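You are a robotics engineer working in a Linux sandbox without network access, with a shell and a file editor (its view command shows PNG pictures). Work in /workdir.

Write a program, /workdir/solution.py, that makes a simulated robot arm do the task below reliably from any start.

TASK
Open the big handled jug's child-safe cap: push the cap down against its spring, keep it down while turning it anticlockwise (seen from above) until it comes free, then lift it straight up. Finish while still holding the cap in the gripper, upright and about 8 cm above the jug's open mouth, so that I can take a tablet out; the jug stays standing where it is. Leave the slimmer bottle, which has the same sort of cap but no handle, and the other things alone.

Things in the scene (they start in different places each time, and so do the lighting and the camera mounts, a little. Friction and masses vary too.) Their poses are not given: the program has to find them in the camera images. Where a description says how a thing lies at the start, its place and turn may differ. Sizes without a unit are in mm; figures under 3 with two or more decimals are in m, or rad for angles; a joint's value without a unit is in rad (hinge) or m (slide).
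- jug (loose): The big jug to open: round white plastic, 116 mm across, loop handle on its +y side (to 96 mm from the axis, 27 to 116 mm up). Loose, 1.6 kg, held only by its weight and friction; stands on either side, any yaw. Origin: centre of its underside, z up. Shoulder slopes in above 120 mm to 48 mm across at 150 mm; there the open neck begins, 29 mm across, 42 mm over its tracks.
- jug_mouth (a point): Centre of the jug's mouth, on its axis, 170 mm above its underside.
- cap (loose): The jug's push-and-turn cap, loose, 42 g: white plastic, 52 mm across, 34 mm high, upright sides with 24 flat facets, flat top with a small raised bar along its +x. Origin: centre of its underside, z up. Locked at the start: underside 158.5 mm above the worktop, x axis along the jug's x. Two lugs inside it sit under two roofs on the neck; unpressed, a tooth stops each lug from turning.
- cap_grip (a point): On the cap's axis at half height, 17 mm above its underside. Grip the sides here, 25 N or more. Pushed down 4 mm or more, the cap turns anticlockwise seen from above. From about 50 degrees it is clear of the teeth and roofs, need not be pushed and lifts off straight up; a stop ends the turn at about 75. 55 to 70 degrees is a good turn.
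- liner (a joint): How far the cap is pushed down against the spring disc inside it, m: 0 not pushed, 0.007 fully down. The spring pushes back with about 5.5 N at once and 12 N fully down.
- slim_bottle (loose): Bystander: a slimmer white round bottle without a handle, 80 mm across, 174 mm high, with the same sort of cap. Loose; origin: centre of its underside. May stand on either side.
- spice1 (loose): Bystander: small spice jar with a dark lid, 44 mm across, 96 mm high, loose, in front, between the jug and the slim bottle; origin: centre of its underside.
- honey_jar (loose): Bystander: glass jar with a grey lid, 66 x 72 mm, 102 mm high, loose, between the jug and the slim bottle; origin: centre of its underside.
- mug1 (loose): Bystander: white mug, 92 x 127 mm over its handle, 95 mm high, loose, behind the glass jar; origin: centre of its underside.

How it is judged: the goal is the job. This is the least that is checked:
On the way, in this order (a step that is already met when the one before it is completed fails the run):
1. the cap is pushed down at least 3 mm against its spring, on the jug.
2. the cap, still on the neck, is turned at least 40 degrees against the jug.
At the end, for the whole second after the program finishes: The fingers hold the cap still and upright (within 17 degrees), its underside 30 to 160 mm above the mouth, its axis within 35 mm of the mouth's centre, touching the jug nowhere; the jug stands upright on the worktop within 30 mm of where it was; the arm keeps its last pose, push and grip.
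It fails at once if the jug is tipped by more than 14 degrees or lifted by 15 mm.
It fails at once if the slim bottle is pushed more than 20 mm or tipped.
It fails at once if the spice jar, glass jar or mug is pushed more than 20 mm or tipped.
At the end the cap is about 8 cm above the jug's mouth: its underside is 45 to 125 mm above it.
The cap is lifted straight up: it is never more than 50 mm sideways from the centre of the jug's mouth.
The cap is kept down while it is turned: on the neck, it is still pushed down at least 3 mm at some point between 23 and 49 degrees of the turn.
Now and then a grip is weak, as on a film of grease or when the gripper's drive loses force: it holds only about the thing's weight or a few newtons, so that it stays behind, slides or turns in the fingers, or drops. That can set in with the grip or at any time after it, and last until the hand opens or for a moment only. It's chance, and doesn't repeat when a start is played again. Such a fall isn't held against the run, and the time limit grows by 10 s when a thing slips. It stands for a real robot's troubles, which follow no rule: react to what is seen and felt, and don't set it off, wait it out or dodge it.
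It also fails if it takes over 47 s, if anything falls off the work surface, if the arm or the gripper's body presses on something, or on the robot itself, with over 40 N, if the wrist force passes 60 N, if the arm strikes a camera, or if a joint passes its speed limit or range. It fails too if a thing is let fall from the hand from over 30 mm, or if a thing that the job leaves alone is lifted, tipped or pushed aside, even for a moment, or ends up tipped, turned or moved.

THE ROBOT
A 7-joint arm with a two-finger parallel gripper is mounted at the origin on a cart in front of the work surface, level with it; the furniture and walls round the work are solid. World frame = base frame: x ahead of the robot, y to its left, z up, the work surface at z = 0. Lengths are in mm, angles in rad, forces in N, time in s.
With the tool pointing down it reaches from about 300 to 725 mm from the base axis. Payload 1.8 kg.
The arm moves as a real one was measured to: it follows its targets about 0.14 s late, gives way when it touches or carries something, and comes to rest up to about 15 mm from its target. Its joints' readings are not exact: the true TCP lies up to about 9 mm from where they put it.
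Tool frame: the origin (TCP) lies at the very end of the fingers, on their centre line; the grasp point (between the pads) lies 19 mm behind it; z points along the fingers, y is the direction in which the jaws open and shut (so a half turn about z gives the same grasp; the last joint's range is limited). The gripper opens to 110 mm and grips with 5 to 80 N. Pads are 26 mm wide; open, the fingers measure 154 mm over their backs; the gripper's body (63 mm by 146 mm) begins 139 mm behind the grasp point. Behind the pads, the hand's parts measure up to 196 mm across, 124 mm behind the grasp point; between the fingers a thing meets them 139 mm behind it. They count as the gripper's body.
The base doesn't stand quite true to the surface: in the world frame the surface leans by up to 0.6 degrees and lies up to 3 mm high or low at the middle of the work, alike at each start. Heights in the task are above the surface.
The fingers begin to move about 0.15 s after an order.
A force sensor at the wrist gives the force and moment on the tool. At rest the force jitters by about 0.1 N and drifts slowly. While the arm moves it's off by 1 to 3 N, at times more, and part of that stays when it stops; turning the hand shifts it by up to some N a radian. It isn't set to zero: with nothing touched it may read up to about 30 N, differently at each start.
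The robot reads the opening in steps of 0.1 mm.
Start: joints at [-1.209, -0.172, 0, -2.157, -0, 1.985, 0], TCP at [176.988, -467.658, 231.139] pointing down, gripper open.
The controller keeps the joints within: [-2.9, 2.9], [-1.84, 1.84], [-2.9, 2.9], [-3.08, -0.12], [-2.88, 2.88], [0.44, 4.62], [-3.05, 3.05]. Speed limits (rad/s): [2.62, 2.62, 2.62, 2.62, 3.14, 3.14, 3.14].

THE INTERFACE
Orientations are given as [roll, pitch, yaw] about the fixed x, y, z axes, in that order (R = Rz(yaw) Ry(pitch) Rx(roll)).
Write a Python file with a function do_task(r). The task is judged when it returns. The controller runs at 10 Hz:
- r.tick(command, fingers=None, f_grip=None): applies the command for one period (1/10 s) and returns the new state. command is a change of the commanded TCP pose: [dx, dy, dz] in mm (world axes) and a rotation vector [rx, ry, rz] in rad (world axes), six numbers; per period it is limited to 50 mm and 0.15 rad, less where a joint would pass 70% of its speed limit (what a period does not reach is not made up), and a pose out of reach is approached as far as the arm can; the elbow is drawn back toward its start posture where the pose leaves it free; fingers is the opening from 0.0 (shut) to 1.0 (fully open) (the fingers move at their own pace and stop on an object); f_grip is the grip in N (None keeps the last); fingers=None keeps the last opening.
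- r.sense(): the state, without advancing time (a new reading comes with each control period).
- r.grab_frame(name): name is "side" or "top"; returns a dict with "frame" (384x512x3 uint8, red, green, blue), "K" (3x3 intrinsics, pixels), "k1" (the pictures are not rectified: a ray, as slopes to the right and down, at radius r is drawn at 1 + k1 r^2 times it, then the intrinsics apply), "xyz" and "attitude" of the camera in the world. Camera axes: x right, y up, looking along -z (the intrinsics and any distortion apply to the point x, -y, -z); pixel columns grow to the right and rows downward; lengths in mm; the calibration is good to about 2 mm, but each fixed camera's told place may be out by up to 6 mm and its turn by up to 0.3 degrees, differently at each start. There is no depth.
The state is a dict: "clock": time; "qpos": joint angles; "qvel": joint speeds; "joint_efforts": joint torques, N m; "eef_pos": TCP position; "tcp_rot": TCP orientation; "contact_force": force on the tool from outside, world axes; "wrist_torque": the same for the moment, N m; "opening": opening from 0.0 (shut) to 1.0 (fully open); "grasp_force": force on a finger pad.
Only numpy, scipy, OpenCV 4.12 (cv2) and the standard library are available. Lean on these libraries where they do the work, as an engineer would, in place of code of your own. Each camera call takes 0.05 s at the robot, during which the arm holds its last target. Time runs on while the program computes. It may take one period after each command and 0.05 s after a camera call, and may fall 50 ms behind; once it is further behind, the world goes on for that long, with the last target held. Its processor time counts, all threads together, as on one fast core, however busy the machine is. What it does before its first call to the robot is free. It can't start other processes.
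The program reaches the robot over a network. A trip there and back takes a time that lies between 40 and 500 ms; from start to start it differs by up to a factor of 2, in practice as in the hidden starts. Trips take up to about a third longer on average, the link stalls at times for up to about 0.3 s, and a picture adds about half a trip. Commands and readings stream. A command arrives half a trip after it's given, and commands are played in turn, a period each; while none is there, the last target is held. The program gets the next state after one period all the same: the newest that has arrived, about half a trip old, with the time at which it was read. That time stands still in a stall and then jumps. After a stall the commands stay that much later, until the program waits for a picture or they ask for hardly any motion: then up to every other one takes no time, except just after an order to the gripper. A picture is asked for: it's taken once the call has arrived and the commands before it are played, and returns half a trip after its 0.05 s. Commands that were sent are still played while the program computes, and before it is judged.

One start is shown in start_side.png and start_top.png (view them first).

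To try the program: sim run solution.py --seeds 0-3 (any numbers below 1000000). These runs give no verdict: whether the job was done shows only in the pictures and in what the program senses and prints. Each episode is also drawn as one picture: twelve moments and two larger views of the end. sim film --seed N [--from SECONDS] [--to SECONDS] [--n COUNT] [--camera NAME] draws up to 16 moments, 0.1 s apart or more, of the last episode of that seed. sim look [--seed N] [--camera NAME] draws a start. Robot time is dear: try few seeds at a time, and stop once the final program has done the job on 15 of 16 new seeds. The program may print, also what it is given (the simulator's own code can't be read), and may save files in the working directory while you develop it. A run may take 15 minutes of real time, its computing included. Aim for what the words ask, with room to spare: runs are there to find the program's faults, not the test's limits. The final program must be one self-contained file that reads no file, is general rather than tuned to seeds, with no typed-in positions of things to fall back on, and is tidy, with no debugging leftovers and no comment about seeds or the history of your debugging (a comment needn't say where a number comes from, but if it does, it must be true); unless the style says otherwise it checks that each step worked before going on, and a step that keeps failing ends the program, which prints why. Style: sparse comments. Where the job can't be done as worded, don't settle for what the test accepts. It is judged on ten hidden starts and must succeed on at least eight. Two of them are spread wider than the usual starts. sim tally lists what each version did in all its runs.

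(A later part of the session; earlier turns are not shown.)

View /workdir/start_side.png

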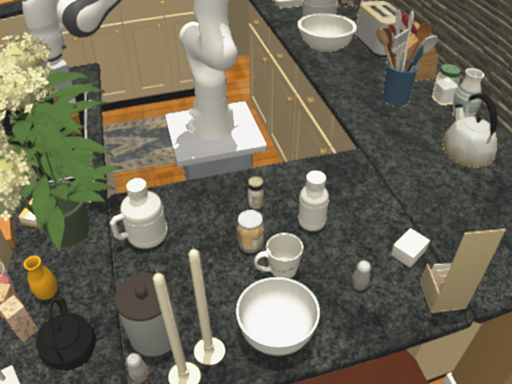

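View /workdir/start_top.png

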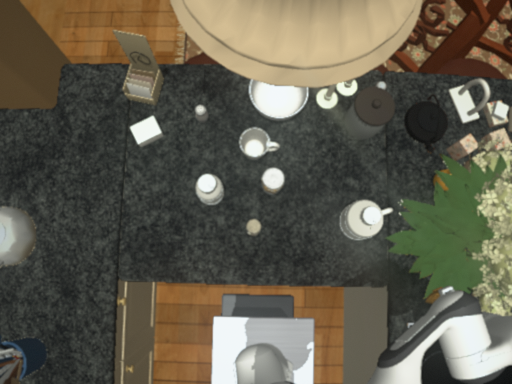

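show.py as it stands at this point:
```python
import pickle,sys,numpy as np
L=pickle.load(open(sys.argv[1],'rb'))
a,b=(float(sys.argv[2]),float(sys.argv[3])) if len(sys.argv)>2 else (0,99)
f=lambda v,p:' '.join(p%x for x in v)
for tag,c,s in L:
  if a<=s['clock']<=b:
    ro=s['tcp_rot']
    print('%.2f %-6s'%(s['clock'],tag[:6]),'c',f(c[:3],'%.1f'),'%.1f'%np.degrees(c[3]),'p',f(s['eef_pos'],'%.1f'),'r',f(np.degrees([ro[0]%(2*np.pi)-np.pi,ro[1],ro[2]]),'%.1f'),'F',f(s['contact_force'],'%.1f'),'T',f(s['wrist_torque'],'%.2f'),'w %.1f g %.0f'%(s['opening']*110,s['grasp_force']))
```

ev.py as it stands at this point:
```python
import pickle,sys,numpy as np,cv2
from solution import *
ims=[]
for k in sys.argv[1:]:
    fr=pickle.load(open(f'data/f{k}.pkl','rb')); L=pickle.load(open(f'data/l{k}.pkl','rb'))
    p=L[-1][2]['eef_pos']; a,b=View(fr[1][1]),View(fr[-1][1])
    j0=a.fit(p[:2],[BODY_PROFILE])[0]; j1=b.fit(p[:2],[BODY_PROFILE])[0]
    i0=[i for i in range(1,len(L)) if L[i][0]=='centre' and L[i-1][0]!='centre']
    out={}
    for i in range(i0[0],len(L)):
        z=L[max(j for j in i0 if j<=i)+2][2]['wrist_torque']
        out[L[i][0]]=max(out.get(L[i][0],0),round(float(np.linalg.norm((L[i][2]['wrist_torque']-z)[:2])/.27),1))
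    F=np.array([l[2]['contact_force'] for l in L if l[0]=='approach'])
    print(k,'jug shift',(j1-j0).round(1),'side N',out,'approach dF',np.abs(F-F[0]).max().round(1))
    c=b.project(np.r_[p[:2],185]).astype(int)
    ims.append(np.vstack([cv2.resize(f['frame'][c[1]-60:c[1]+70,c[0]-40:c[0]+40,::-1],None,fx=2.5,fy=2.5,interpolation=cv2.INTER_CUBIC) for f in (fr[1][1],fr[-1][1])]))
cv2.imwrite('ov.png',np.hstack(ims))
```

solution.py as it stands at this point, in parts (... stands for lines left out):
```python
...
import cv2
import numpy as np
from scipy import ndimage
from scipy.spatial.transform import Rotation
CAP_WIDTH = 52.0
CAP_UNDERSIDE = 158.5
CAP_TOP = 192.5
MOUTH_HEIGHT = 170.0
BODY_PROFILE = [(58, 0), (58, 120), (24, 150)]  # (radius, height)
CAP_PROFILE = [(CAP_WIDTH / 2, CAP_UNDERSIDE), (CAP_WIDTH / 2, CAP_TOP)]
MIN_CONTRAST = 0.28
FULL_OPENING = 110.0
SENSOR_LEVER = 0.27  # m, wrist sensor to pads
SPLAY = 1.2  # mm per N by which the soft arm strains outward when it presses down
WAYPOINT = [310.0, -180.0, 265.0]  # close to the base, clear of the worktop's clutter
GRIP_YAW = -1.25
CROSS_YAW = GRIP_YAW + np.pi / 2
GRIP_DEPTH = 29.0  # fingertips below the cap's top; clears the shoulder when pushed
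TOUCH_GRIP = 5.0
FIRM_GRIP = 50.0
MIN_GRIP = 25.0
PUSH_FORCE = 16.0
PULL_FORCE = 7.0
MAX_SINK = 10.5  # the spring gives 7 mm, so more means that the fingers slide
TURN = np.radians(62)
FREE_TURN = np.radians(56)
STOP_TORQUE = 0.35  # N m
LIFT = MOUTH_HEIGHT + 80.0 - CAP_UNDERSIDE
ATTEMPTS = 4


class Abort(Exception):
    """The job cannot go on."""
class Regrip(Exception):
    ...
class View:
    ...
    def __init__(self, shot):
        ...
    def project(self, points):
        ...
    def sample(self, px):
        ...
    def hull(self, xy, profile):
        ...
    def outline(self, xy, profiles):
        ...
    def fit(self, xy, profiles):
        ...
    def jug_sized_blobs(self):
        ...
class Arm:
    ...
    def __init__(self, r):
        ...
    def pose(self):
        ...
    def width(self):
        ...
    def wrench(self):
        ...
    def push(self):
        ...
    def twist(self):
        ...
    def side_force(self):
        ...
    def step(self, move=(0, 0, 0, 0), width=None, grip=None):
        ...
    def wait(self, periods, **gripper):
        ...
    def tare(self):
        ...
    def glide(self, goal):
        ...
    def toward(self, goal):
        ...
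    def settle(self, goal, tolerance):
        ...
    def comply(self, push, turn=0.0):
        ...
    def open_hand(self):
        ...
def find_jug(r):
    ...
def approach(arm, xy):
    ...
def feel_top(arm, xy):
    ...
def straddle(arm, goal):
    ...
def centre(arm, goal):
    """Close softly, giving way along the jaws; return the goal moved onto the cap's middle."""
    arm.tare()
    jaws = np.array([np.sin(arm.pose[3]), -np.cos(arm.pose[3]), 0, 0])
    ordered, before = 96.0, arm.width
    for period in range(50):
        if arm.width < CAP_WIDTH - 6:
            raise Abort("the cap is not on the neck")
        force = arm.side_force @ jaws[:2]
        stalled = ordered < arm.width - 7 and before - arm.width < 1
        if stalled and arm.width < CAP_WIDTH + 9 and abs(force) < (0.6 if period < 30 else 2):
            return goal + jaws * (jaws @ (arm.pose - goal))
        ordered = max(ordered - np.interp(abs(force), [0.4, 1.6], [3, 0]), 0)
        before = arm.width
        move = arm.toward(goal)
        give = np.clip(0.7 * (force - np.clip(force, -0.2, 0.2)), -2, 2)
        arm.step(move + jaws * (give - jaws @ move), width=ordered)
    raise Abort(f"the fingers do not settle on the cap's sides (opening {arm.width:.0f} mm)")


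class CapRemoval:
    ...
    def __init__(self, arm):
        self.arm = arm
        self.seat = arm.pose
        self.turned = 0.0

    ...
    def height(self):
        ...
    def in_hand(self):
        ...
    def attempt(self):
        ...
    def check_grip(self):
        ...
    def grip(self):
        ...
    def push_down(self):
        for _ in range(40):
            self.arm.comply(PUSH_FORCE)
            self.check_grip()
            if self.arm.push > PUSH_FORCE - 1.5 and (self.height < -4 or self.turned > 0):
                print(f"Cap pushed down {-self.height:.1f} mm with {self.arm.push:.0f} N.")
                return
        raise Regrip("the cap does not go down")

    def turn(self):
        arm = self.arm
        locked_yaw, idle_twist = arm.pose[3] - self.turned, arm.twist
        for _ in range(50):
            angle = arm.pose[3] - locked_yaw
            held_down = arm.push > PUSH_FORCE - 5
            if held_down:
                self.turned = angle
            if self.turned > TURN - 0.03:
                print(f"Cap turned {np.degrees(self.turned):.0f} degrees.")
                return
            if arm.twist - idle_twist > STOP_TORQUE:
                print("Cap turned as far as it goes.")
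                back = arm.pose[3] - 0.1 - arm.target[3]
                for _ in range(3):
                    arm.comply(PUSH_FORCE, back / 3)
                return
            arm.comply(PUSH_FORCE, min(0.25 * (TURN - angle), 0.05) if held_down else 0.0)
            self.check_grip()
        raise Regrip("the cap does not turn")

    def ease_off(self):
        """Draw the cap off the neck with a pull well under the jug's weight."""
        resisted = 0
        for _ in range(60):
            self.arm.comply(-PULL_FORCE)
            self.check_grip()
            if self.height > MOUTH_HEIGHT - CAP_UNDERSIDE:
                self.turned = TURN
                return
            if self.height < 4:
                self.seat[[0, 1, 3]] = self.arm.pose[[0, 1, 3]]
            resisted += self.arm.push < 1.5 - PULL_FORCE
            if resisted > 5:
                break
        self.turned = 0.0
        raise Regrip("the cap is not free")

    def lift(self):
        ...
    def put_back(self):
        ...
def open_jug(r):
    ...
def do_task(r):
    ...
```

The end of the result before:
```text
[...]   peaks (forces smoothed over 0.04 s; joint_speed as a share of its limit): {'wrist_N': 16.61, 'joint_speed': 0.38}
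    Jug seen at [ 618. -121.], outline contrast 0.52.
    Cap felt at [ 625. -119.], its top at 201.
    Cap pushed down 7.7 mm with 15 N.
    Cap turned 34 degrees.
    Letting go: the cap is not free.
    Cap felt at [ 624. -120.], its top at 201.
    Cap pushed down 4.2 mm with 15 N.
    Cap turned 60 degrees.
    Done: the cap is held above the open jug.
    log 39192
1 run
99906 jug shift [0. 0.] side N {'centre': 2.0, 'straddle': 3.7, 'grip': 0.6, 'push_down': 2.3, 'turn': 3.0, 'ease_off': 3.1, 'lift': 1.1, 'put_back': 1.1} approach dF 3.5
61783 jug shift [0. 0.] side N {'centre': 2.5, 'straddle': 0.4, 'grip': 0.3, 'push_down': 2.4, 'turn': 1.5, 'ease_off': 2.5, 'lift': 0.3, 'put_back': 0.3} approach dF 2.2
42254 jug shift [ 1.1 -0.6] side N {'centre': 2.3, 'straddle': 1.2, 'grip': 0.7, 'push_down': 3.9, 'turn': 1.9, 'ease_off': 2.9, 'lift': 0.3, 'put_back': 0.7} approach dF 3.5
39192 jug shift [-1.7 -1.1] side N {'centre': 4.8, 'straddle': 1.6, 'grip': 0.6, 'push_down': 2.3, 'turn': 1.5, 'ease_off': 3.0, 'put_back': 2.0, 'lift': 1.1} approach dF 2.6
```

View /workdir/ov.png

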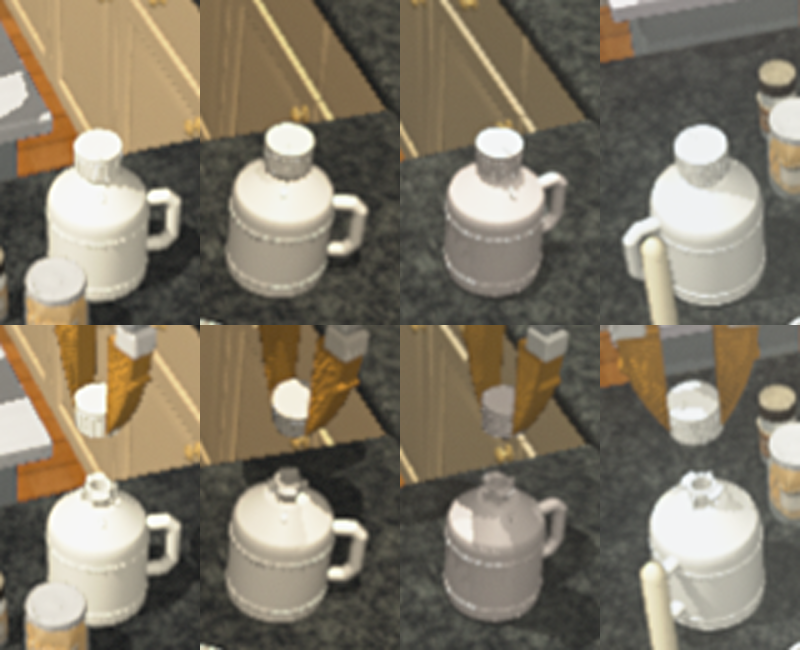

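```bash
cd /workdir; python3 show.py data/l39192.pkl 21 33.5 | awk '$2=="turn"||NR%2==0'; echo; python3 show.py data/l39192.pkl 14 16.5; sim film --seed 31 --from 23.5 --to 31 --n 16; sim tally
```

```text
21.17 ease_o c 630.5 -126.9 186.2 -33.1 p 622.4 -118.6 169.3 r 0.1 1.1 -33.8 F -1.0 0.6 -1.6 T 0.18 0.28 -0.01 w 47.7 g 50
21.37 ease_o c 629.8 -126.4 186.5 -33.1 p 622.4 -118.6 169.3 r 0.1 1.1 -33.8 F -1.0 0.9 -1.7 T 0.19 0.23 -0.00 w 47.7 g 50
21.57 put_ba c 628.9 -125.7 180.5 -33.1 p 622.4 -118.6 169.3 r 0.1 1.1 -33.8 F -1.0 0.7 -1.4 T 0.20 0.24 -0.01 w 47.7 g 50
21.77 put_ba c 626.3 -124.8 174.6 -33.1 p 622.3 -118.6 169.1 r 0.1 1.1 -33.8 F -1.3 1.0 1.2 T 0.28 0.40 -0.01 w 47.7 g 50
21.97 stradd c 623.9 -124.0 172.2 -33.1 p 622.2 -118.5 168.9 r 0.1 1.1 -33.8 F -1.2 1.0 3.6 T 0.31 0.33 -0.00 w 47.7 g 50
22.17 stradd c 623.9 -124.0 172.2 -33.1 p 622.6 -118.6 169.0 r 0.1 1.1 -33.8 F -0.0 0.2 4.4 T 0.02 0.05 -0.00 w 57.5 g 0
22.37 stradd c 623.9 -124.0 172.2 -33.1 p 624.9 -119.6 169.6 r 0.2 0.7 -33.9 F 0.3 -0.2 4.8 T -0.03 0.00 0.00 w 107.9 g 0
22.57 stradd c 623.9 -123.9 172.2 -37.1 p 625.0 -119.9 169.6 r 0.2 0.7 -33.9 F 0.4 -0.1 4.9 T -0.01 0.01 -0.00 w 109.9 g 0
22.77 stradd c 624.0 -123.8 172.1 -46.6 p 624.6 -121.9 169.6 r 0.2 0.6 -35.8 F -0.4 0.4 5.1 T -0.02 0.02 0.00 w 110.0 g 0
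22.97 stradd c 624.0 -123.7 172.1 -58.0 p 624.1 -124.3 169.6 r -0.0 0.6 -43.7 F 0.8 0.3 4.5 T -0.03 0.01 0.00 w 110.0 g 0
23.17 stradd c 624.1 -123.6 172.0 -67.6 p 624.0 -124.6 169.6 r -0.4 0.4 -54.3 F 0.2 1.0 4.8 T 0.01 0.00 0.00 w 110.0 g 0
23.37 stradd c 624.1 -123.6 172.0 -71.6 p 624.0 -124.9 169.6 r -0.6 0.1 -64.0 F -0.3 0.3 5.2 T 0.02 -0.01 -0.01 w 110.0 g 0
23.57 stradd c 624.1 -123.6 172.0 -71.6 p 623.9 -125.4 169.7 r -0.6 -0.0 -69.3 F 0.2 0.7 4.9 T 0.02 -0.01 -0.00 w 110.0 g 0
23.77 stradd c 624.4 -122.0 172.5 -72.0 p 623.9 -125.6 169.7 r -0.6 -0.0 -70.4 F 0.2 0.2 4.9 T 0.03 -0.01 -0.00 w 110.0 g 0
23.97 stradd c 625.0 -118.8 173.7 -72.6 p 623.9 -125.5 169.7 r -0.6 -0.1 -70.9 F -0.1 -0.1 4.6 T 0.00 -0.01 -0.00 w 110.0 g 0
24.17 stradd c 625.6 -115.9 174.8 -72.9 p 624.3 -123.5 169.7 r -0.6 -0.1 -71.5 F 0.3 -0.4 5.1 T 0.01 -0.01 0.00 w 110.0 g 0
24.37 centre c 625.8 -114.8 175.4 -72.9 p 624.9 -120.3 169.7 r -0.6 -0.1 -71.9 F 0.6 -0.1 4.9 T 0.03 -0.01 -0.00 w 110.0 g 0
24.57 centre c 625.8 -114.8 175.4 -72.9 p 625.3 -118.2 169.7 r -0.6 -0.0 -72.0 F 0.3 -0.0 5.0 T 0.02 -0.01 0.00 w 110.0 g 0
24.77 centre c 625.9 -115.3 176.5 -72.7 p 625.3 -118.1 169.7 r -0.6 -0.0 -72.0 F -0.0 -0.0 4.9 T 0.02 -0.00 0.00 w 110.0 g 0
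24.97 centre c 626.1 -115.7 177.7 -72.6 p 625.3 -118.0 169.7 r -0.6 -0.0 -72.0 F 0.1 0.1 5.0 T 0.01 -0.00 0.00 w 92.5 g 0
25.17 centre c 626.3 -116.3 178.8 -72.4 p 625.4 -117.9 169.7 r -0.6 -0.0 -72.0 F 0.3 0.1 4.8 T 0.02 -0.01 0.00 w 85.5 g 0
25.37 centre c 626.4 -116.8 179.9 -72.2 p 625.8 -117.9 170.1 r -0.5 -0.0 -72.0 F 0.4 0.1 4.7 T 0.02 0.00 0.00 w 79.4 g 0
25.57 centre c 626.6 -117.3 180.8 -72.0 p 626.8 -118.0 171.2 r -0.4 -0.1 -72.0 F 0.2 0.2 4.5 T 0.01 -0.00 0.01 w 73.4 g 0
25.77 centre c 626.7 -117.6 181.0 -71.9 p 627.6 -118.1 172.0 r -0.3 -0.2 -72.0 F 0.3 -0.0 4.5 T 0.02 -0.00 0.01 w 67.4 g 0
25.97 centre c 626.7 -117.7 180.9 -71.7 p 628.0 -118.0 172.5 r -0.3 -0.2 -71.9 F 0.2 -0.1 4.9 T 0.01 0.00 0.00 w 61.4 g 0
26.17 centre c 624.9 -118.5 180.7 -71.6 p 626.4 -118.2 172.3 r -0.5 -0.1 -72.0 F -1.8 -1.7 5.3 T -0.58 0.90 0.04 w 55.4 g 1
26.37 centre c 621.2 -120.0 180.5 -71.4 p 624.4 -119.2 172.3 r -0.7 0.1 -72.1 F -2.0 0.1 5.1 T 0.10 0.71 0.02 w 51.3 g 2
26.57 centre c 618.1 -121.2 180.3 -71.1 p 624.4 -119.1 172.4 r -0.7 0.1 -72.1 F -1.8 0.4 4.5 T 0.02 0.66 0.01 w 51.0 g 3
26.77 centre c 616.2 -121.9 180.1 -70.9 p 624.1 -119.2 172.4 r -0.7 0.1 -71.9 F 1.1 0.7 3.7 T 0.19 -0.18 -0.01 w 51.0 g 3
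26.97 centre c 617.2 -121.8 179.9 -70.8 p 624.0 -119.3 172.4 r -0.7 0.1 -71.7 F 1.1 0.8 3.6 T 0.27 -0.28 -0.03 w 50.6 g 5
27.17 centre c 618.5 -121.5 179.7 -70.8 p 624.0 -119.2 172.4 r -0.7 0.1 -71.6 F 0.5 0.9 3.9 T 0.22 -0.23 -0.04 w 50.6 g 5
27.37 centre c 619.6 -121.3 179.5 -70.8 p 624.1 -119.2 172.4 r -0.7 0.1 -71.6 F 0.8 0.5 3.9 T 0.15 -0.19 -0.05 w 50.6 g 5
27.57 centre c 620.4 -121.3 179.2 -70.8 p 624.1 -119.2 172.4 r -0.7 0.1 -71.6 F 0.7 0.5 3.9 T 0.11 -0.16 -0.05 w 50.6 g 5
27.77 grip   c 620.4 -121.3 179.2 -70.8 p 624.1 -119.2 172.4 r -0.7 0.1 -71.6 F 0.6 0.3 3.7 T 0.09 -0.13 -0.05 w 47.3 g 50
27.97 push_d c 620.5 -121.1 176.2 -70.8 p 624.1 -119.2 172.4 r -0.7 0.1 -71.6 F 0.4 0.3 3.7 T 0.08 -0.12 -0.05 w 47.3 g 50
28.17 push_d c 620.7 -120.9 170.2 -70.8 p 624.1 -119.2 172.3 r -0.7 0.1 -71.6 F -0.4 0.2 5.9 T 0.09 0.13 -0.05 w 47.3 g 50
28.37 push_d c 615.0 -119.7 164.2 -70.8 p 624.1 -119.2 172.0 r -0.6 0.1 -71.6 F -1.4 0.5 10.2 T 0.13 0.59 -0.04 w 47.5 g 50
28.57 push_d c 608.6 -118.6 158.2 -70.8 p 624.0 -119.1 171.8 r -0.3 -0.1 -71.6 F -0.4 0.2 13.1 T 0.03 0.30 -0.02 w 47.5 g 50
28.77 push_d c 605.6 -118.2 152.9 -70.8 p 624.0 -119.1 171.0 r 0.5 -0.5 -71.6 F 1.4 0.1 13.9 T -0.07 -0.24 -0.00 w 47.5 g 50
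28.97 push_d c 605.4 -118.4 148.2 -70.8 p 624.1 -119.2 169.2 r 1.1 -0.8 -71.6 F 1.7 -0.4 15.4 T -0.09 -0.41 0.00 w 47.5 g 50
29.17 push_d c 604.7 -118.4 144.6 -70.8 p 624.1 -119.2 168.3 r 1.3 -0.9 -71.6 F 1.6 -0.1 18.2 T -0.03 -0.23 0.00 w 47.5 g 50
29.37 push_d c 602.2 -118.0 143.0 -70.8 p 624.1 -119.2 168.2 r 1.5 -1.0 -71.6 F 1.4 0.2 19.5 T -0.04 -0.25 -0.01 w 47.5 g 50
29.47 turn   c 602.2 -118.0 142.5 -67.9 p 624.1 -119.2 168.2 r 1.6 -1.1 -71.6 F 1.7 0.4 19.7 T -0.05 -0.36 -0.01 w 47.5 g 50
29.57 turn   c 602.7 -118.1 142.1 -65.1 p 624.1 -119.1 168.2 r 1.7 -1.2 -71.2 F 1.6 -0.3 19.8 T -0.14 -0.35 -0.02 w 47.5 g 50
29.67 turn   c 603.3 -118.4 141.6 -62.2 p 623.7 -119.0 168.2 r 1.8 -1.2 -69.5 F 1.3 -0.7 19.8 T -0.08 -0.31 -0.02 w 47.5 g 50
29.77 turn   c 603.7 -118.6 141.2 -59.3 p 623.6 -118.9 168.2 r 1.8 -1.2 -67.1 F 1.4 -0.5 20.3 T -0.07 -0.27 -0.03 w 47.5 g 50
29.87 turn   c 603.7 -118.7 141.0 -56.5 p 623.6 -118.9 168.2 r 1.7 -1.3 -64.4 F 1.3 -0.5 20.6 T -0.04 -0.12 -0.03 w 47.5 g 50
29.97 turn   c 603.5 -118.8 140.8 -53.6 p 623.6 -118.9 168.2 r 1.7 -1.3 -61.6 F 1.3 -1.0 20.7 T -0.06 -0.11 -0.03 w 47.5 g 50
30.07 turn   c 603.5 -118.9 140.7 -50.8 p 623.6 -118.9 168.2 r 1.7 -1.3 -58.8 F 0.6 0.4 21.0 T -0.09 -0.10 -0.04 w 47.5 g 50
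30.17 turn   c 603.4 -119.0 140.8 -47.9 p 623.6 -118.8 168.2 r 1.6 -1.4 -56.0 F -0.4 -0.2 21.3 T -0.10 -0.04 -0.02 w 47.5 g 50
30.27 turn   c 603.1 -119.2 140.9 -45.0 p 623.6 -118.8 168.2 r 1.6 -1.4 -53.1 F 0.2 -0.2 21.5 T -0.09 0.03 -0.03 w 47.5 g 50
30.37 turn   c 602.8 -119.4 141.0 -42.2 p 623.5 -118.7 168.2 r 1.6 -1.5 -50.3 F 0.7 -1.0 20.9 T -0.11 -0.05 -0.03 w 47.5 g 50
30.47 turn   c 603.5 -119.7 141.0 -39.3 p 623.5 -118.7 168.2 r 1.5 -1.5 -47.4 F 1.2 0.0 21.3 T -0.13 -0.13 -0.03 w 47.5 g 50
30.57 turn   c 603.3 -119.9 141.1 -36.4 p 623.4 -118.8 168.2 r 1.5 -1.6 -44.6 F 1.0 0.3 20.6 T -0.14 -0.19 -0.04 w 47.5 g 50
30.67 turn   c 604.4 -120.4 141.0 -33.6 p 623.4 -118.8 168.2 r 1.4 -1.6 -41.7 F 0.9 0.8 20.2 T -0.12 -0.19 -0.03 w 47.5 g 50
30.77 turn   c 605.3 -120.8 140.7 -30.7 p 623.4 -118.9 168.2 r 1.4 -1.7 -38.9 F 1.0 0.4 20.9 T -0.10 -0.12 -0.03 w 47.5 g 50
30.87 turn   c 604.7 -120.9 140.7 -27.8 p 623.5 -118.9 168.2 r 1.3 -1.8 -36.0 F 1.2 0.4 19.5 T -0.05 -0.28 -0.07 w 47.5 g 50
30.97 turn   c 606.9 -121.3 140.1 -25.0 p 623.8 -118.8 168.3 r 1.3 -1.9 -33.3 F 1.9 -0.3 20.3 T -0.10 -0.33 -0.30 w 47.5 g 50
31.07 turn   c 606.5 -121.4 139.9 -22.1 p 623.8 -118.9 168.3 r 1.2 -1.9 -30.7 F -0.6 0.8 21.2 T 0.00 0.13 -0.28 w 47.5 g 50
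31.17 turn   c 605.2 -121.2 139.9 -19.2 p 623.7 -119.1 168.3 r 1.1 -2.0 -27.9 F 0.2 0.6 20.4 T 0.00 0.12 -0.27 w 47.5 g 50
31.27 turn   c 605.9 -121.5 139.7 -16.4 p 623.7 -119.3 168.2 r 1.0 -2.0 -25.1 F 0.5 0.7 21.1 T -0.01 0.10 -0.28 w 47.5 g 50
31.37 turn   c 604.8 -121.4 139.8 -13.5 p 623.6 -119.5 168.2 r 0.9 -2.1 -22.3 F 0.5 0.8 21.4 T -0.01 0.11 -0.27 w 47.5 g 50
31.47 turn   c 604.3 -121.4 139.9 -10.6 p 623.6 -119.7 168.2 r 0.8 -2.1 -19.4 F 0.6 0.8 20.6 T -0.02 0.09 -0.28 w 47.5 g 50
31.57 turn   c 605.0 -121.6 139.7 -8.2 p 623.5 -119.8 168.2 r 0.7 -2.1 -16.5 F -0.4 -1.3 21.4 T -0.03 0.08 -0.28 w 47.5 g 50
31.67 turn   c 603.8 -121.5 139.9 -6.5 p 623.5 -120.0 168.2 r 0.6 -2.2 -13.7 F -0.4 0.1 21.9 T -0.03 0.07 -0.28 w 47.5 g 50
31.77 turn   c 603.1 -121.5 140.2 -5.4 p 623.4 -120.1 168.2 r 0.5 -2.2 -11.2 F -0.9 0.1 21.2 T -0.03 0.07 -0.28 w 47.5 g 50
31.97 ease_o c 603.0 -121.7 146.2 -5.4 p 623.4 -120.3 168.2 r 0.4 -2.2 -7.9 F 0.5 -0.5 20.6 T -0.07 0.04 -0.27 w 47.5 g 50
32.17 ease_o c 605.7 -122.7 152.2 -5.4 p 623.4 -120.3 168.4 r 0.4 -2.2 -7.1 F 0.5 -0.4 18.0 T -0.14 0.01 -0.25 w 47.5 g 50
32.37 ease_o c 608.9 -124.0 158.2 -5.4 p 623.4 -120.3 168.5 r 0.3 -2.2 -6.9 F 1.1 -0.8 15.6 T -0.22 -0.18 -0.23 w 47.5 g 50
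32.57 ease_o c 612.7 -125.5 164.2 -5.4 p 623.3 -120.4 168.9 r 0.3 -2.2 -6.7 F 1.7 -0.5 12.7 T -0.19 -0.47 -0.18 w 47.5 g 50
32.77 ease_o c 617.9 -126.8 170.2 -5.4 p 623.1 -120.4 172.1 r 0.3 -2.0 -6.6 F 2.1 0.3 10.4 T 0.05 -0.46 -0.16 w 47.5 g 50
32.97 ease_o c 622.2 -127.1 176.2 -5.4 p 622.7 -120.4 176.1 r 0.4 -1.7 -6.5 F 2.5 0.5 5.2 T 0.17 -0.60 -0.10 w 47.3 g 50
33.17 ease_o c 627.3 -127.1 181.6 -5.4 p 622.8 -120.4 176.2 r 0.4 -1.1 -6.5 F 0.7 0.9 4.8 T 0.24 -0.14 -0.10 w 47.3 g 50
33.37 ease_o c 629.5 -126.7 186.2 -5.4 p 623.2 -120.5 176.4 r 0.5 -0.3 -6.5 F 0.0 1.2 3.4 T 0.27 0.18 -0.08 w 47.3 g 50

14.07 centre c 617.2 -118.8 173.3 -72.9 p 618.2 -119.9 171.3 r -0.5 -0.5 -71.7 F 0.4 0.2 4.7 T 0.03 -0.01 -0.00 w 79.4 g 0
14.17 centre c 617.4 -119.2 173.4 -72.9 p 618.2 -119.7 171.3 r -0.5 -0.5 -71.8 F 0.4 0.2 5.1 T 0.04 -0.00 -0.00 w 76.4 g 0
14.27 centre c 617.5 -119.6 173.6 -72.9 p 618.2 -119.7 171.2 r -0.5 -0.5 -71.8 F 0.2 -0.1 5.0 T 0.04 0.00 -0.00 w 73.4 g 0
14.37 centre c 617.7 -120.1 173.8 -72.8 p 618.2 -119.9 171.2 r -0.5 -0.4 -71.9 F 0.5 -0.1 4.9 T 0.04 -0.00 0.00 w 70.4 g 0
14.47 centre c 617.8 -120.5 174.0 -72.7 p 618.1 -120.2 171.2 r -0.5 -0.4 -71.9 F 0.3 0.0 4.9 T 0.04 -0.00 0.01 w 67.4 g 0
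14.57 centre c 617.9 -120.8 174.2 -72.7 p 618.0 -120.5 171.2 r -0.5 -0.4 -71.9 F 0.4 0.1 4.9 T 0.01 -0.04 0.00 w 64.4 g 0
14.67 centre c 618.0 -121.1 174.4 -72.6 p 618.6 -120.6 171.3 r -0.4 -0.4 -71.9 F 2.7 1.5 3.6 T 0.30 -0.72 0.01 w 61.4 g 1
14.77 centre c 619.9 -120.7 174.5 -72.5 p 619.9 -120.0 171.6 r -0.2 -0.4 -71.9 F 2.6 1.3 3.7 T 0.27 -0.84 0.01 w 58.4 g 1
14.87 centre c 621.8 -120.3 174.6 -72.4 p 621.1 -119.5 171.8 r -0.0 -0.5 -71.8 F 3.4 0.7 3.0 T 0.20 -0.98 0.01 w 55.4 g 2
14.97 centre c 623.8 -119.8 174.7 -72.4 p 622.0 -119.0 171.6 r 0.1 -0.5 -71.8 F 2.9 -0.1 3.8 T -0.06 -0.78 -0.02 w 54.2 g 1
15.07 centre c 625.5 -119.6 174.8 -72.4 p 622.2 -119.0 171.6 r 0.1 -0.5 -71.8 F 2.2 -0.0 3.8 T -0.03 -0.64 -0.01 w 54.0 g 1
15.17 centre c 626.9 -119.4 174.9 -72.3 p 622.4 -118.9 171.6 r 0.1 -0.5 -71.8 F 0.8 -0.2 4.3 T -0.05 -0.29 -0.01 w 54.0 g 0
15.27 centre c 627.5 -119.5 174.9 -72.3 p 622.9 -118.7 171.6 r 0.2 -0.5 -71.7 F -0.1 -0.1 5.3 T 0.03 0.02 0.00 w 54.0 g 0
15.37 centre c 627.6 -119.8 175.0 -72.3 p 623.5 -118.2 171.8 r 0.2 -0.5 -71.7 F 0.1 -0.2 5.2 T 0.02 0.02 -0.00 w 54.0 g 0
15.47 centre c 627.7 -120.2 175.1 -72.2 p 624.1 -117.9 172.0 r 0.2 -0.5 -71.7 F -0.0 0.2 4.8 T 0.01 0.06 0.00 w 53.0 g 0
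15.57 centre c 627.8 -120.5 175.1 -72.2 p 624.5 -117.9 172.1 r 0.2 -0.4 -71.7 F 0.0 0.1 4.7 T 0.02 0.04 0.01 w 50.7 g 5
15.67 centre c 627.9 -120.9 175.0 -72.2 p 624.7 -118.1 172.1 r 0.2 -0.4 -71.7 F 0.0 0.0 4.7 T 0.05 0.04 -0.00 w 50.7 g 5
15.77 grip   c 627.9 -120.9 175.0 -72.2 p 624.9 -118.4 172.1 r 0.2 -0.4 -71.7 F -0.2 0.0 4.9 T 0.05 0.04 0.00 w 50.7 g 5
15.87 grip   c 627.9 -120.9 175.0 -72.2 p 624.9 -118.5 172.1 r 0.2 -0.4 -71.7 F -0.3 0.5 5.1 T 0.15 0.06 -0.00 w 47.7 g 50
15.97 grip   c 627.9 -120.9 175.0 -72.2 p 624.9 -118.5 172.1 r 0.2 -0.4 -71.7 F -0.3 0.4 5.0 T 0.08 0.07 -0.01 w 47.7 g 50
16.07 push_d c 627.9 -120.8 172.0 -72.2 p 624.9 -118.5 172.1 r 0.2 -0.3 -71.7 F -0.1 0.5 5.0 T 0.07 0.08 -0.00 w 47.7 g 50
16.17 push_d c 627.8 -120.8 169.0 -72.2 p 624.9 -118.5 172.1 r 0.2 -0.3 -71.7 F -0.3 0.3 5.8 T 0.06 0.12 -0.01 w 47.7 g 50
16.27 push_d c 626.6 -120.5 166.0 -72.2 p 624.9 -118.5 172.0 r 0.2 -0.3 -71.7 F -0.5 0.2 7.4 T 0.05 0.20 -0.00 w 47.7 g 50
16.37 push_d c 624.4 -120.2 163.0 -72.2 p 624.9 -118.5 172.0 r 0.2 -0.3 -71.7 F -0.8 0.2 8.5 T 0.05 0.27 -0.01 w 47.7 g 50
16.47 push_d c 622.6 -119.9 160.0 -72.2 p 624.9 -118.5 171.9 r 0.2 -0.3 -71.7 F -1.0 0.4 9.4 T 0.06 0.32 -0.00 w 47.7 g 50
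picture: /workdir/pics/part_0_31.png
version 1, grab.py: 4 runs, on seeds 0-3; peak wrist force 0 N, highest fall 0 mm, largest shift of a thing to be left alone 0 mm
version 2, exp1.py: 1 runs, on seeds 3; peak wrist force 19 N, highest fall 0 mm, largest shift of a thing to be left alone 0 mm
version 3, dev.py: 2 runs, on seeds 0-1; peak wrist force 18 N, highest fall 0 mm, largest shift of a thing to be left alone 0 mm
version 4, dev.py: 4 runs, on seeds 10-11,20,23; peak wrist force 17 N, highest fall 0 mm, largest shift of a thing to be left alone 0 mm
version 5, fault.py: 1 runs, on seeds 30; peak wrist force 17 N, highest fall 1 mm, largest shift of a thing to be left alone 0 mm
version 6, fault.py: 1 runs, on seeds 31; peak wrist force 17 N, highest fall 58 mm, largest shift of a thing to be left alone 0 mm
version 7, fault.py: 1 runs, on seeds 32; peak wrist force 17 N, highest fall 6 mm, largest shift of a thing to be left alone 0 mm
version 8, fault.py: 1 runs, on seeds 33; peak wrist force 17 N, highest fall 0 mm, largest shift of a thing to be left alone 8 mm
The program as it stands hasn't run.
```

```bash
cd /workdir; ls -t pics | head -5; python3 - <<'E'
import pickle,glob,numpy as np,cv2
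fr=pickle.load(open('data/f39192.pkl','rb'))
a,b=fr[1][1]['frame'][...,::-1],fr[-1][1]['frame'][...,::-1]
cv2.imwrite('ov.png',cv2.resize(np.vstack([np.hstack([a,b]),np.hstack([cv2.absdiff(a,b).clip(0,85)*3,fr[0][1]['frame'][...,::-1]])]),None,fx=1.5,fy=1.5))
for f in glob.glob('data/l[0-9]*.pkl'):
    L=pickle.load(open(f,'rb')); t=np.array([-l[2]['wrist_torque'][2] for l in L])
    print(f,max(round(t[i]-t[i-4:i].min(),3) for i,l in enumerate(L) if l[0].startswith('turn')))
E
```

View /workdir/ov.png

View /workdir/pics/part_0_31.png

```text
part_0_31.png
film_15_33.png
film_14_32.png
film_13_31.png
film_12_30.png
data/l8046.pkl 0.069
data/l7469.pkl 0.062
data/l60172.pkl 0.06
data/l90074.pkl 0.063
data/l42254.pkl 0.07
data/l82603.pkl 0.083
data/l39192.pkl 0.268
data/l39563.pkl 0.048
data/l61783.pkl 0.048
data/l99906.pkl 0.033
```

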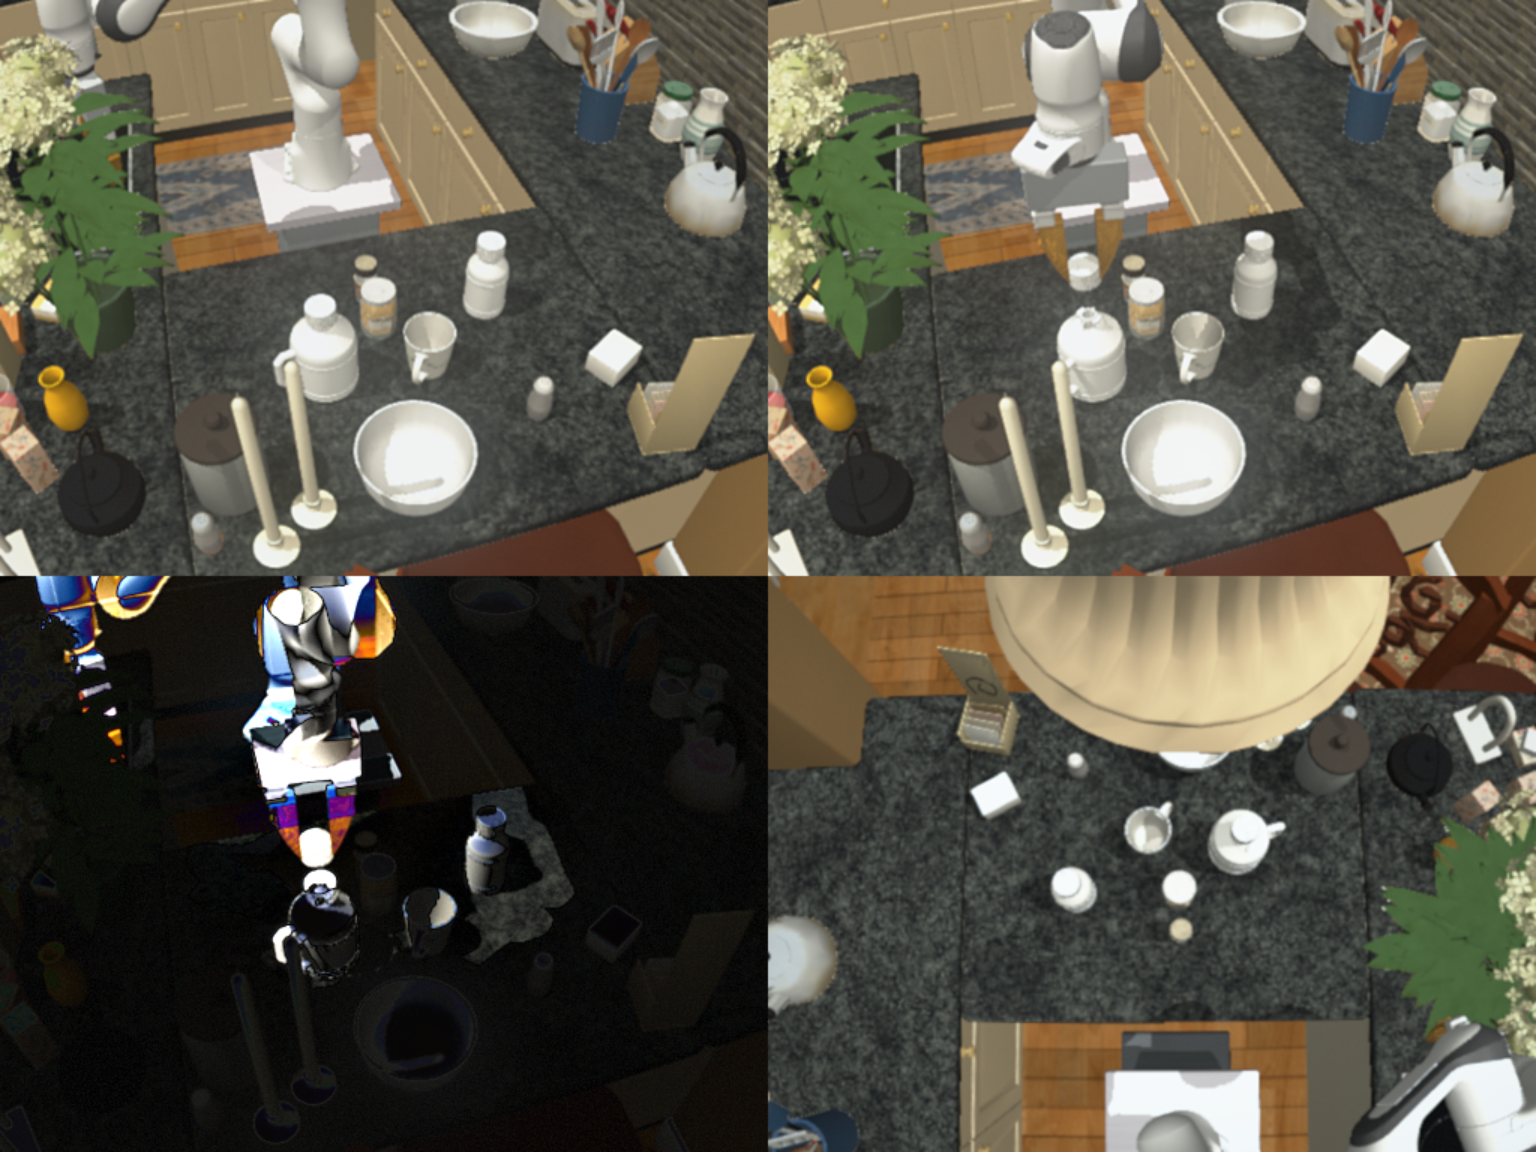

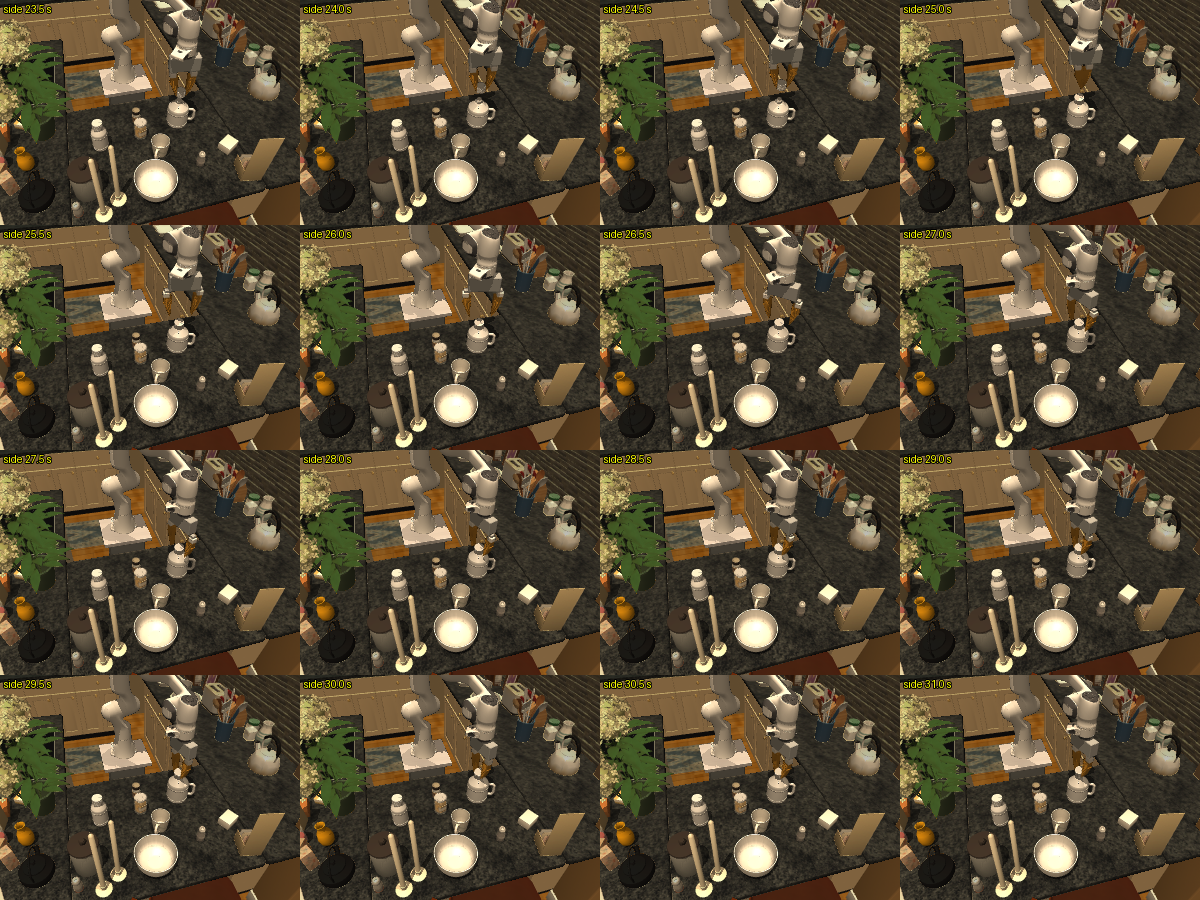

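```bash
cd /workdir; python3 - <<'E'
s=open('solution.py').read()
def rep(a,b):
    global s
    assert s.count(a)==1,a
    s=s.replace(a,b)
rep("STOP_TORQUE = 0.35  # N m","TOP_UP_TURN = np.radians(22)  # cannot take a cap that is not yet free as far as its stop\nSTOP_TORQUE = 0.14  # N m of sudden rise")
rep("locked_yaw, idle_twist = arm.pose[3] - self.turned, arm.twist","locked_yaw, twists = arm.pose[3] - self.turned, []")
rep('''            if self.turned > TURN - 0.03:
                print(f"Cap turned {np.degrees(self.turned):.0f} degrees.")
                return
            if arm.twist - idle_twist > STOP_TORQUE:
                print("Cap turned as far as it goes.")
                back = arm.pose[3] - 0.1 - arm.target[3]
                for _ in range(3):
                    arm.comply(PUSH_FORCE, back / 3)
                return
''','''            twists.append(arm.twist)
            if arm.twist - min(twists[-5:]) > STOP_TORQUE:
                print(f"Cap met a stop at {np.degrees(angle):.0f} degrees; backing off.")
                for _ in range(2):
                    arm.comply(PUSH_FORCE, -0.11)
                return
            if self.turned > TURN - 0.03:
                print(f"Cap turned {np.degrees(self.turned):.0f} degrees.")
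                return
''')
rep("(self.height < -4 or self.turned > 0)","self.height < -3")
rep('''        self.turned = 0.0
        raise''','''        self.turned = min(self.turned, TURN - TOP_UP_TURN)
        raise''')
rep("ordered, before = 96.0, arm.width","ordered, before, touched = 94.0, arm.width, False")
rep("[3, 0]), 0)","[2.4, 0]), 0)")
rep("range(50):\n        if arm.width < CAP","range(60):\n        if arm.width < CAP")
rep("period < 30","period < 35")
rep("arm.width - 7","arm.width - 6")
rep('''        give = np.clip(0.7 * (force - np.clip(force, -0.2, 0.2)), -2, 2)
        arm.step(move + jaws * (give - jaws @ move), width=ordered)
''','''        touched = touched or abs(force) > 0.3
        if touched:
            give = np.clip(0.7 * (force - np.clip(force, -0.2, 0.2)), -2, 2)
            move += jaws * (give - jaws @ move)
        arm.step(move, width=ordered)
''')
open('solution.py','w').write(s)
E
mk(){ cat solution.py harness.txt > fault.py; cat >> fault.py; sim run fault.py --seeds $1 | grep -v -e drawn -e printed| tee -a out.txt; }; rm out.txt
echo UNDERTURN; mk 33 <<'E'
def _fault(s,tag,c,f,g):
    global TURN
    TURN=np.radians(62 if 'ease_off' in s.n else 40)
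    return c,f,g
E
echo STOP; mk 34 <<'E'
TURN=np.radians(100)
E
echo OFFSET; mk 35 <<'E'
_fj=find_jug
def find_jug(r): return _fj(r)+[-9,9]
E
python3 ev.py $(awk '/ log /{print $2}' out.txt); sim tally | tail -4
```

View /workdir/ov.png

```text
UNDERTURN
seed 33: ran (36.33 s)
  peaks (forces smoothed over 0.04 s; joint_speed as a share of its limit): {'wrist_N': 16.39, 'joint_speed': 0.38}
    Jug seen at [ 618. -121.], outline contrast 0.52.
    Cap felt at [ 624. -120.], its top at 201.
    Cap pushed down 7.5 mm with 15 N.
    Cap turned 40 degrees.
    Letting go: the cap is not free.
    Cap felt at [ 622. -121.], its top at 201.
    Cap pushed down 5.0 mm with 15 N.
    Cap turned 60 degrees.
    Done: the cap is held above the open jug.
    log 39192
1 run
STOP
seed 34: ran (33.05 s)
  peaks (forces smoothed over 0.04 s; joint_speed as a share of its limit): {'wrist_N': 16.23, 'joint_speed': 0.38}
    Jug seen at [349. 275.], outline contrast 0.50.
    Cap felt at [354. 277.], its top at 198.
    Letting go: the grip is weak.
    Cap felt at [354. 277.], its top at 198.
    Cap pushed down 7.4 mm with 15 N.
    Cap met a stop at 78 degrees; backing off.
    Done: the cap is held above the open jug.
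    log 25550
1 run
OFFSET
seed 35: ran (28.59 s)
  peaks (forces smoothed over 0.04 s; joint_speed as a share of its limit): {'wrist_N': 16.49, 'joint_speed': 0.38}
    Jug seen at [586. 290.], outline contrast 0.49.
    Cap felt at [589. 293.], its top at 201.
    Cap pushed down 7.6 mm with 15 N.
    Cap turned 61 degrees.
    Done: the cap is held above the open jug.
    log 73309
1 run
39192 jug shift [-0.6  0. ] side N {'centre': 3.2, 'straddle': 3.2, 'grip': 1.1, 'push_down': 2.4, 'turn': 1.6, 'ease_off': 3.1, 'put_back': 2.3, 'lift': 0.3} approach dF 2.6
25550 jug shift [0. 0.] side N {'centre': 2.5, 'straddle': 1.0, 'grip': 1.2, 'push_down': 1.6, 'turn': 1.2, 'ease_off': 2.4, 'lift': 0.9} approach dF 3.3
73309 jug shift [ 0.4 -0.6] side N {'centre': 3.3, 'straddle': 0.4, 'grip': 0.6, 'push_down': 1.8, 'turn': 1.1, 'ease_off': 2.6, 'lift': 0.4} approach dF 2.7
version 9, fault.py: 1 runs, on seeds 33; peak wrist force 16 N, highest fall 0 mm, largest shift of a thing to be left alone 0 mm
version 10, fault.py: 1 runs, on seeds 34; peak wrist force 16 N, highest fall 0 mm, largest shift of a thing to be left alone 2 mm
version 11, fault.py: 1 runs, on seeds 35; peak wrist force 16 N, highest fall 0 mm, largest shift of a thing to be left alone 0 mm
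The program as it stands hasn't run.
```

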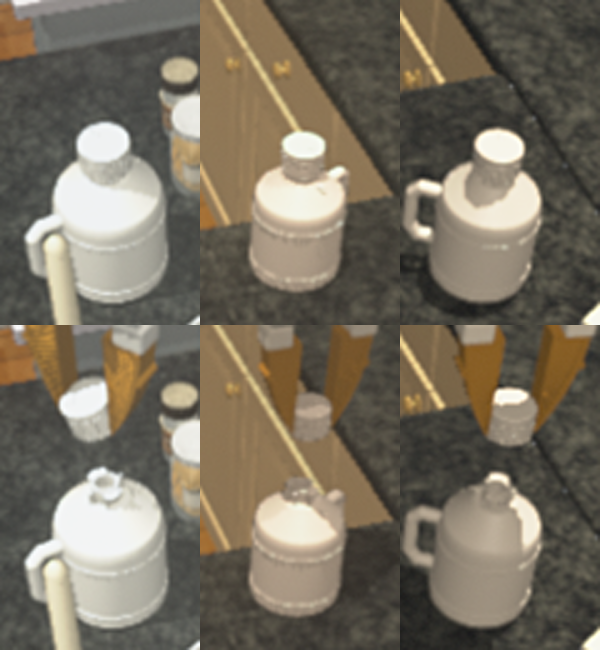

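```bash
cd /workdir; python3 - <<'E'
import pickle,numpy as np,cv2
from solution import *
ims=[]
for k in (39192,73309,7469):
    fr=pickle.load(open(f'data/f{k}.pkl','rb')); L=pickle.load(open(f'data/l{k}.pkl','rb'))
    v=View(fr[-1][1]); xy=View(fr[1][1]).fit(L[-1][2]['eef_pos'][:2],[BODY_PROFILE,CAP_PROFILE])[0]
    c=v.project(np.r_[xy,267]).astype(int)-25
    im=cv2.resize(fr[-1][1]['frame'][c[1]:c[1]+50,c[0]:c[0]+50,::-1],None,fx=9,fy=9,interpolation=cv2.INTER_CUBIC)
    for q in v.outline(xy,[[(26,250),(26,284)]])[0]: cv2.circle(im,tuple(((q-c+.5)*9).astype(int)),2,(0,0,255),-1)
    ims.append(im)
cv2.imwrite('ov.png',np.hstack(ims))
E
sim run solution.py --seeds 100-103 | grep -v printed
```

View /workdir/ov.png

```text
seed 100: ran (33.27 s)
  peaks (forces smoothed over 0.04 s; joint_speed as a share of its limit): {'wrist_N': 16.41, 'joint_speed': 0.39}
    Jug seen at [592.  91.], outline contrast 0.49.
    Cap felt at [598.  98.], its top at 200.
    Letting go: the grip is weak.
    Cap felt at [599.  98.], its top at 200.
    Cap pushed down 7.6 mm with 15 N.
    Cap turned 61 degrees.
    Done: the cap is held above the open jug.
seed 101: ran (26.14 s)
  peaks (forces smoothed over 0.04 s; joint_speed as a share of its limit): {'wrist_N': 16.87, 'joint_speed': 0.38}
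    Jug seen at [ 581. -221.], outline contrast 0.56.
    Cap felt at [ 584. -220.], its top at 201.
    Cap pushed down 7.8 mm with 15 N.
    Cap turned 62 degrees.
    Done: the cap is held above the open jug.
seed 102: ran (26.21 s)
  peaks (forces smoothed over 0.04 s; joint_speed as a share of its limit): {'wrist_N': 16.22, 'joint_speed': 0.38}
    Jug seen at [509. 214.], outline contrast 0.58.
    Cap felt at [509. 218.], its top at 200.
    Cap pushed down 7.4 mm with 15 N.
    Cap turned 61 degrees.
    Done: the cap is held above the open jug.
seed 103: ran (31.15 s)
  peaks (forces smoothed over 0.04 s; joint_speed as a share of its limit): {'wrist_N': 16.27, 'joint_speed': 0.39}
    Jug seen at [ 428. -203.], outline contrast 0.58.
    Cap felt at [ 441. -210.], its top at 198.
    Letting go: the grip is weak.
    Cap felt at [ 441. -210.], its top at 198.
    Cap pushed down 7.5 mm with 15 N.
    Cap turned 61 degrees.
    Done: the cap is held above the open jug.
seed 100 drawn, picture: /workdir/pics/film_22_100.png
seed 101 drawn, picture: /workdir/pics/film_22_101.png
seed 102 drawn, picture: /workdir/pics/film_22_102.png
seed 103 drawn, picture: /workdir/pics/film_22_103.png
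4 run
```

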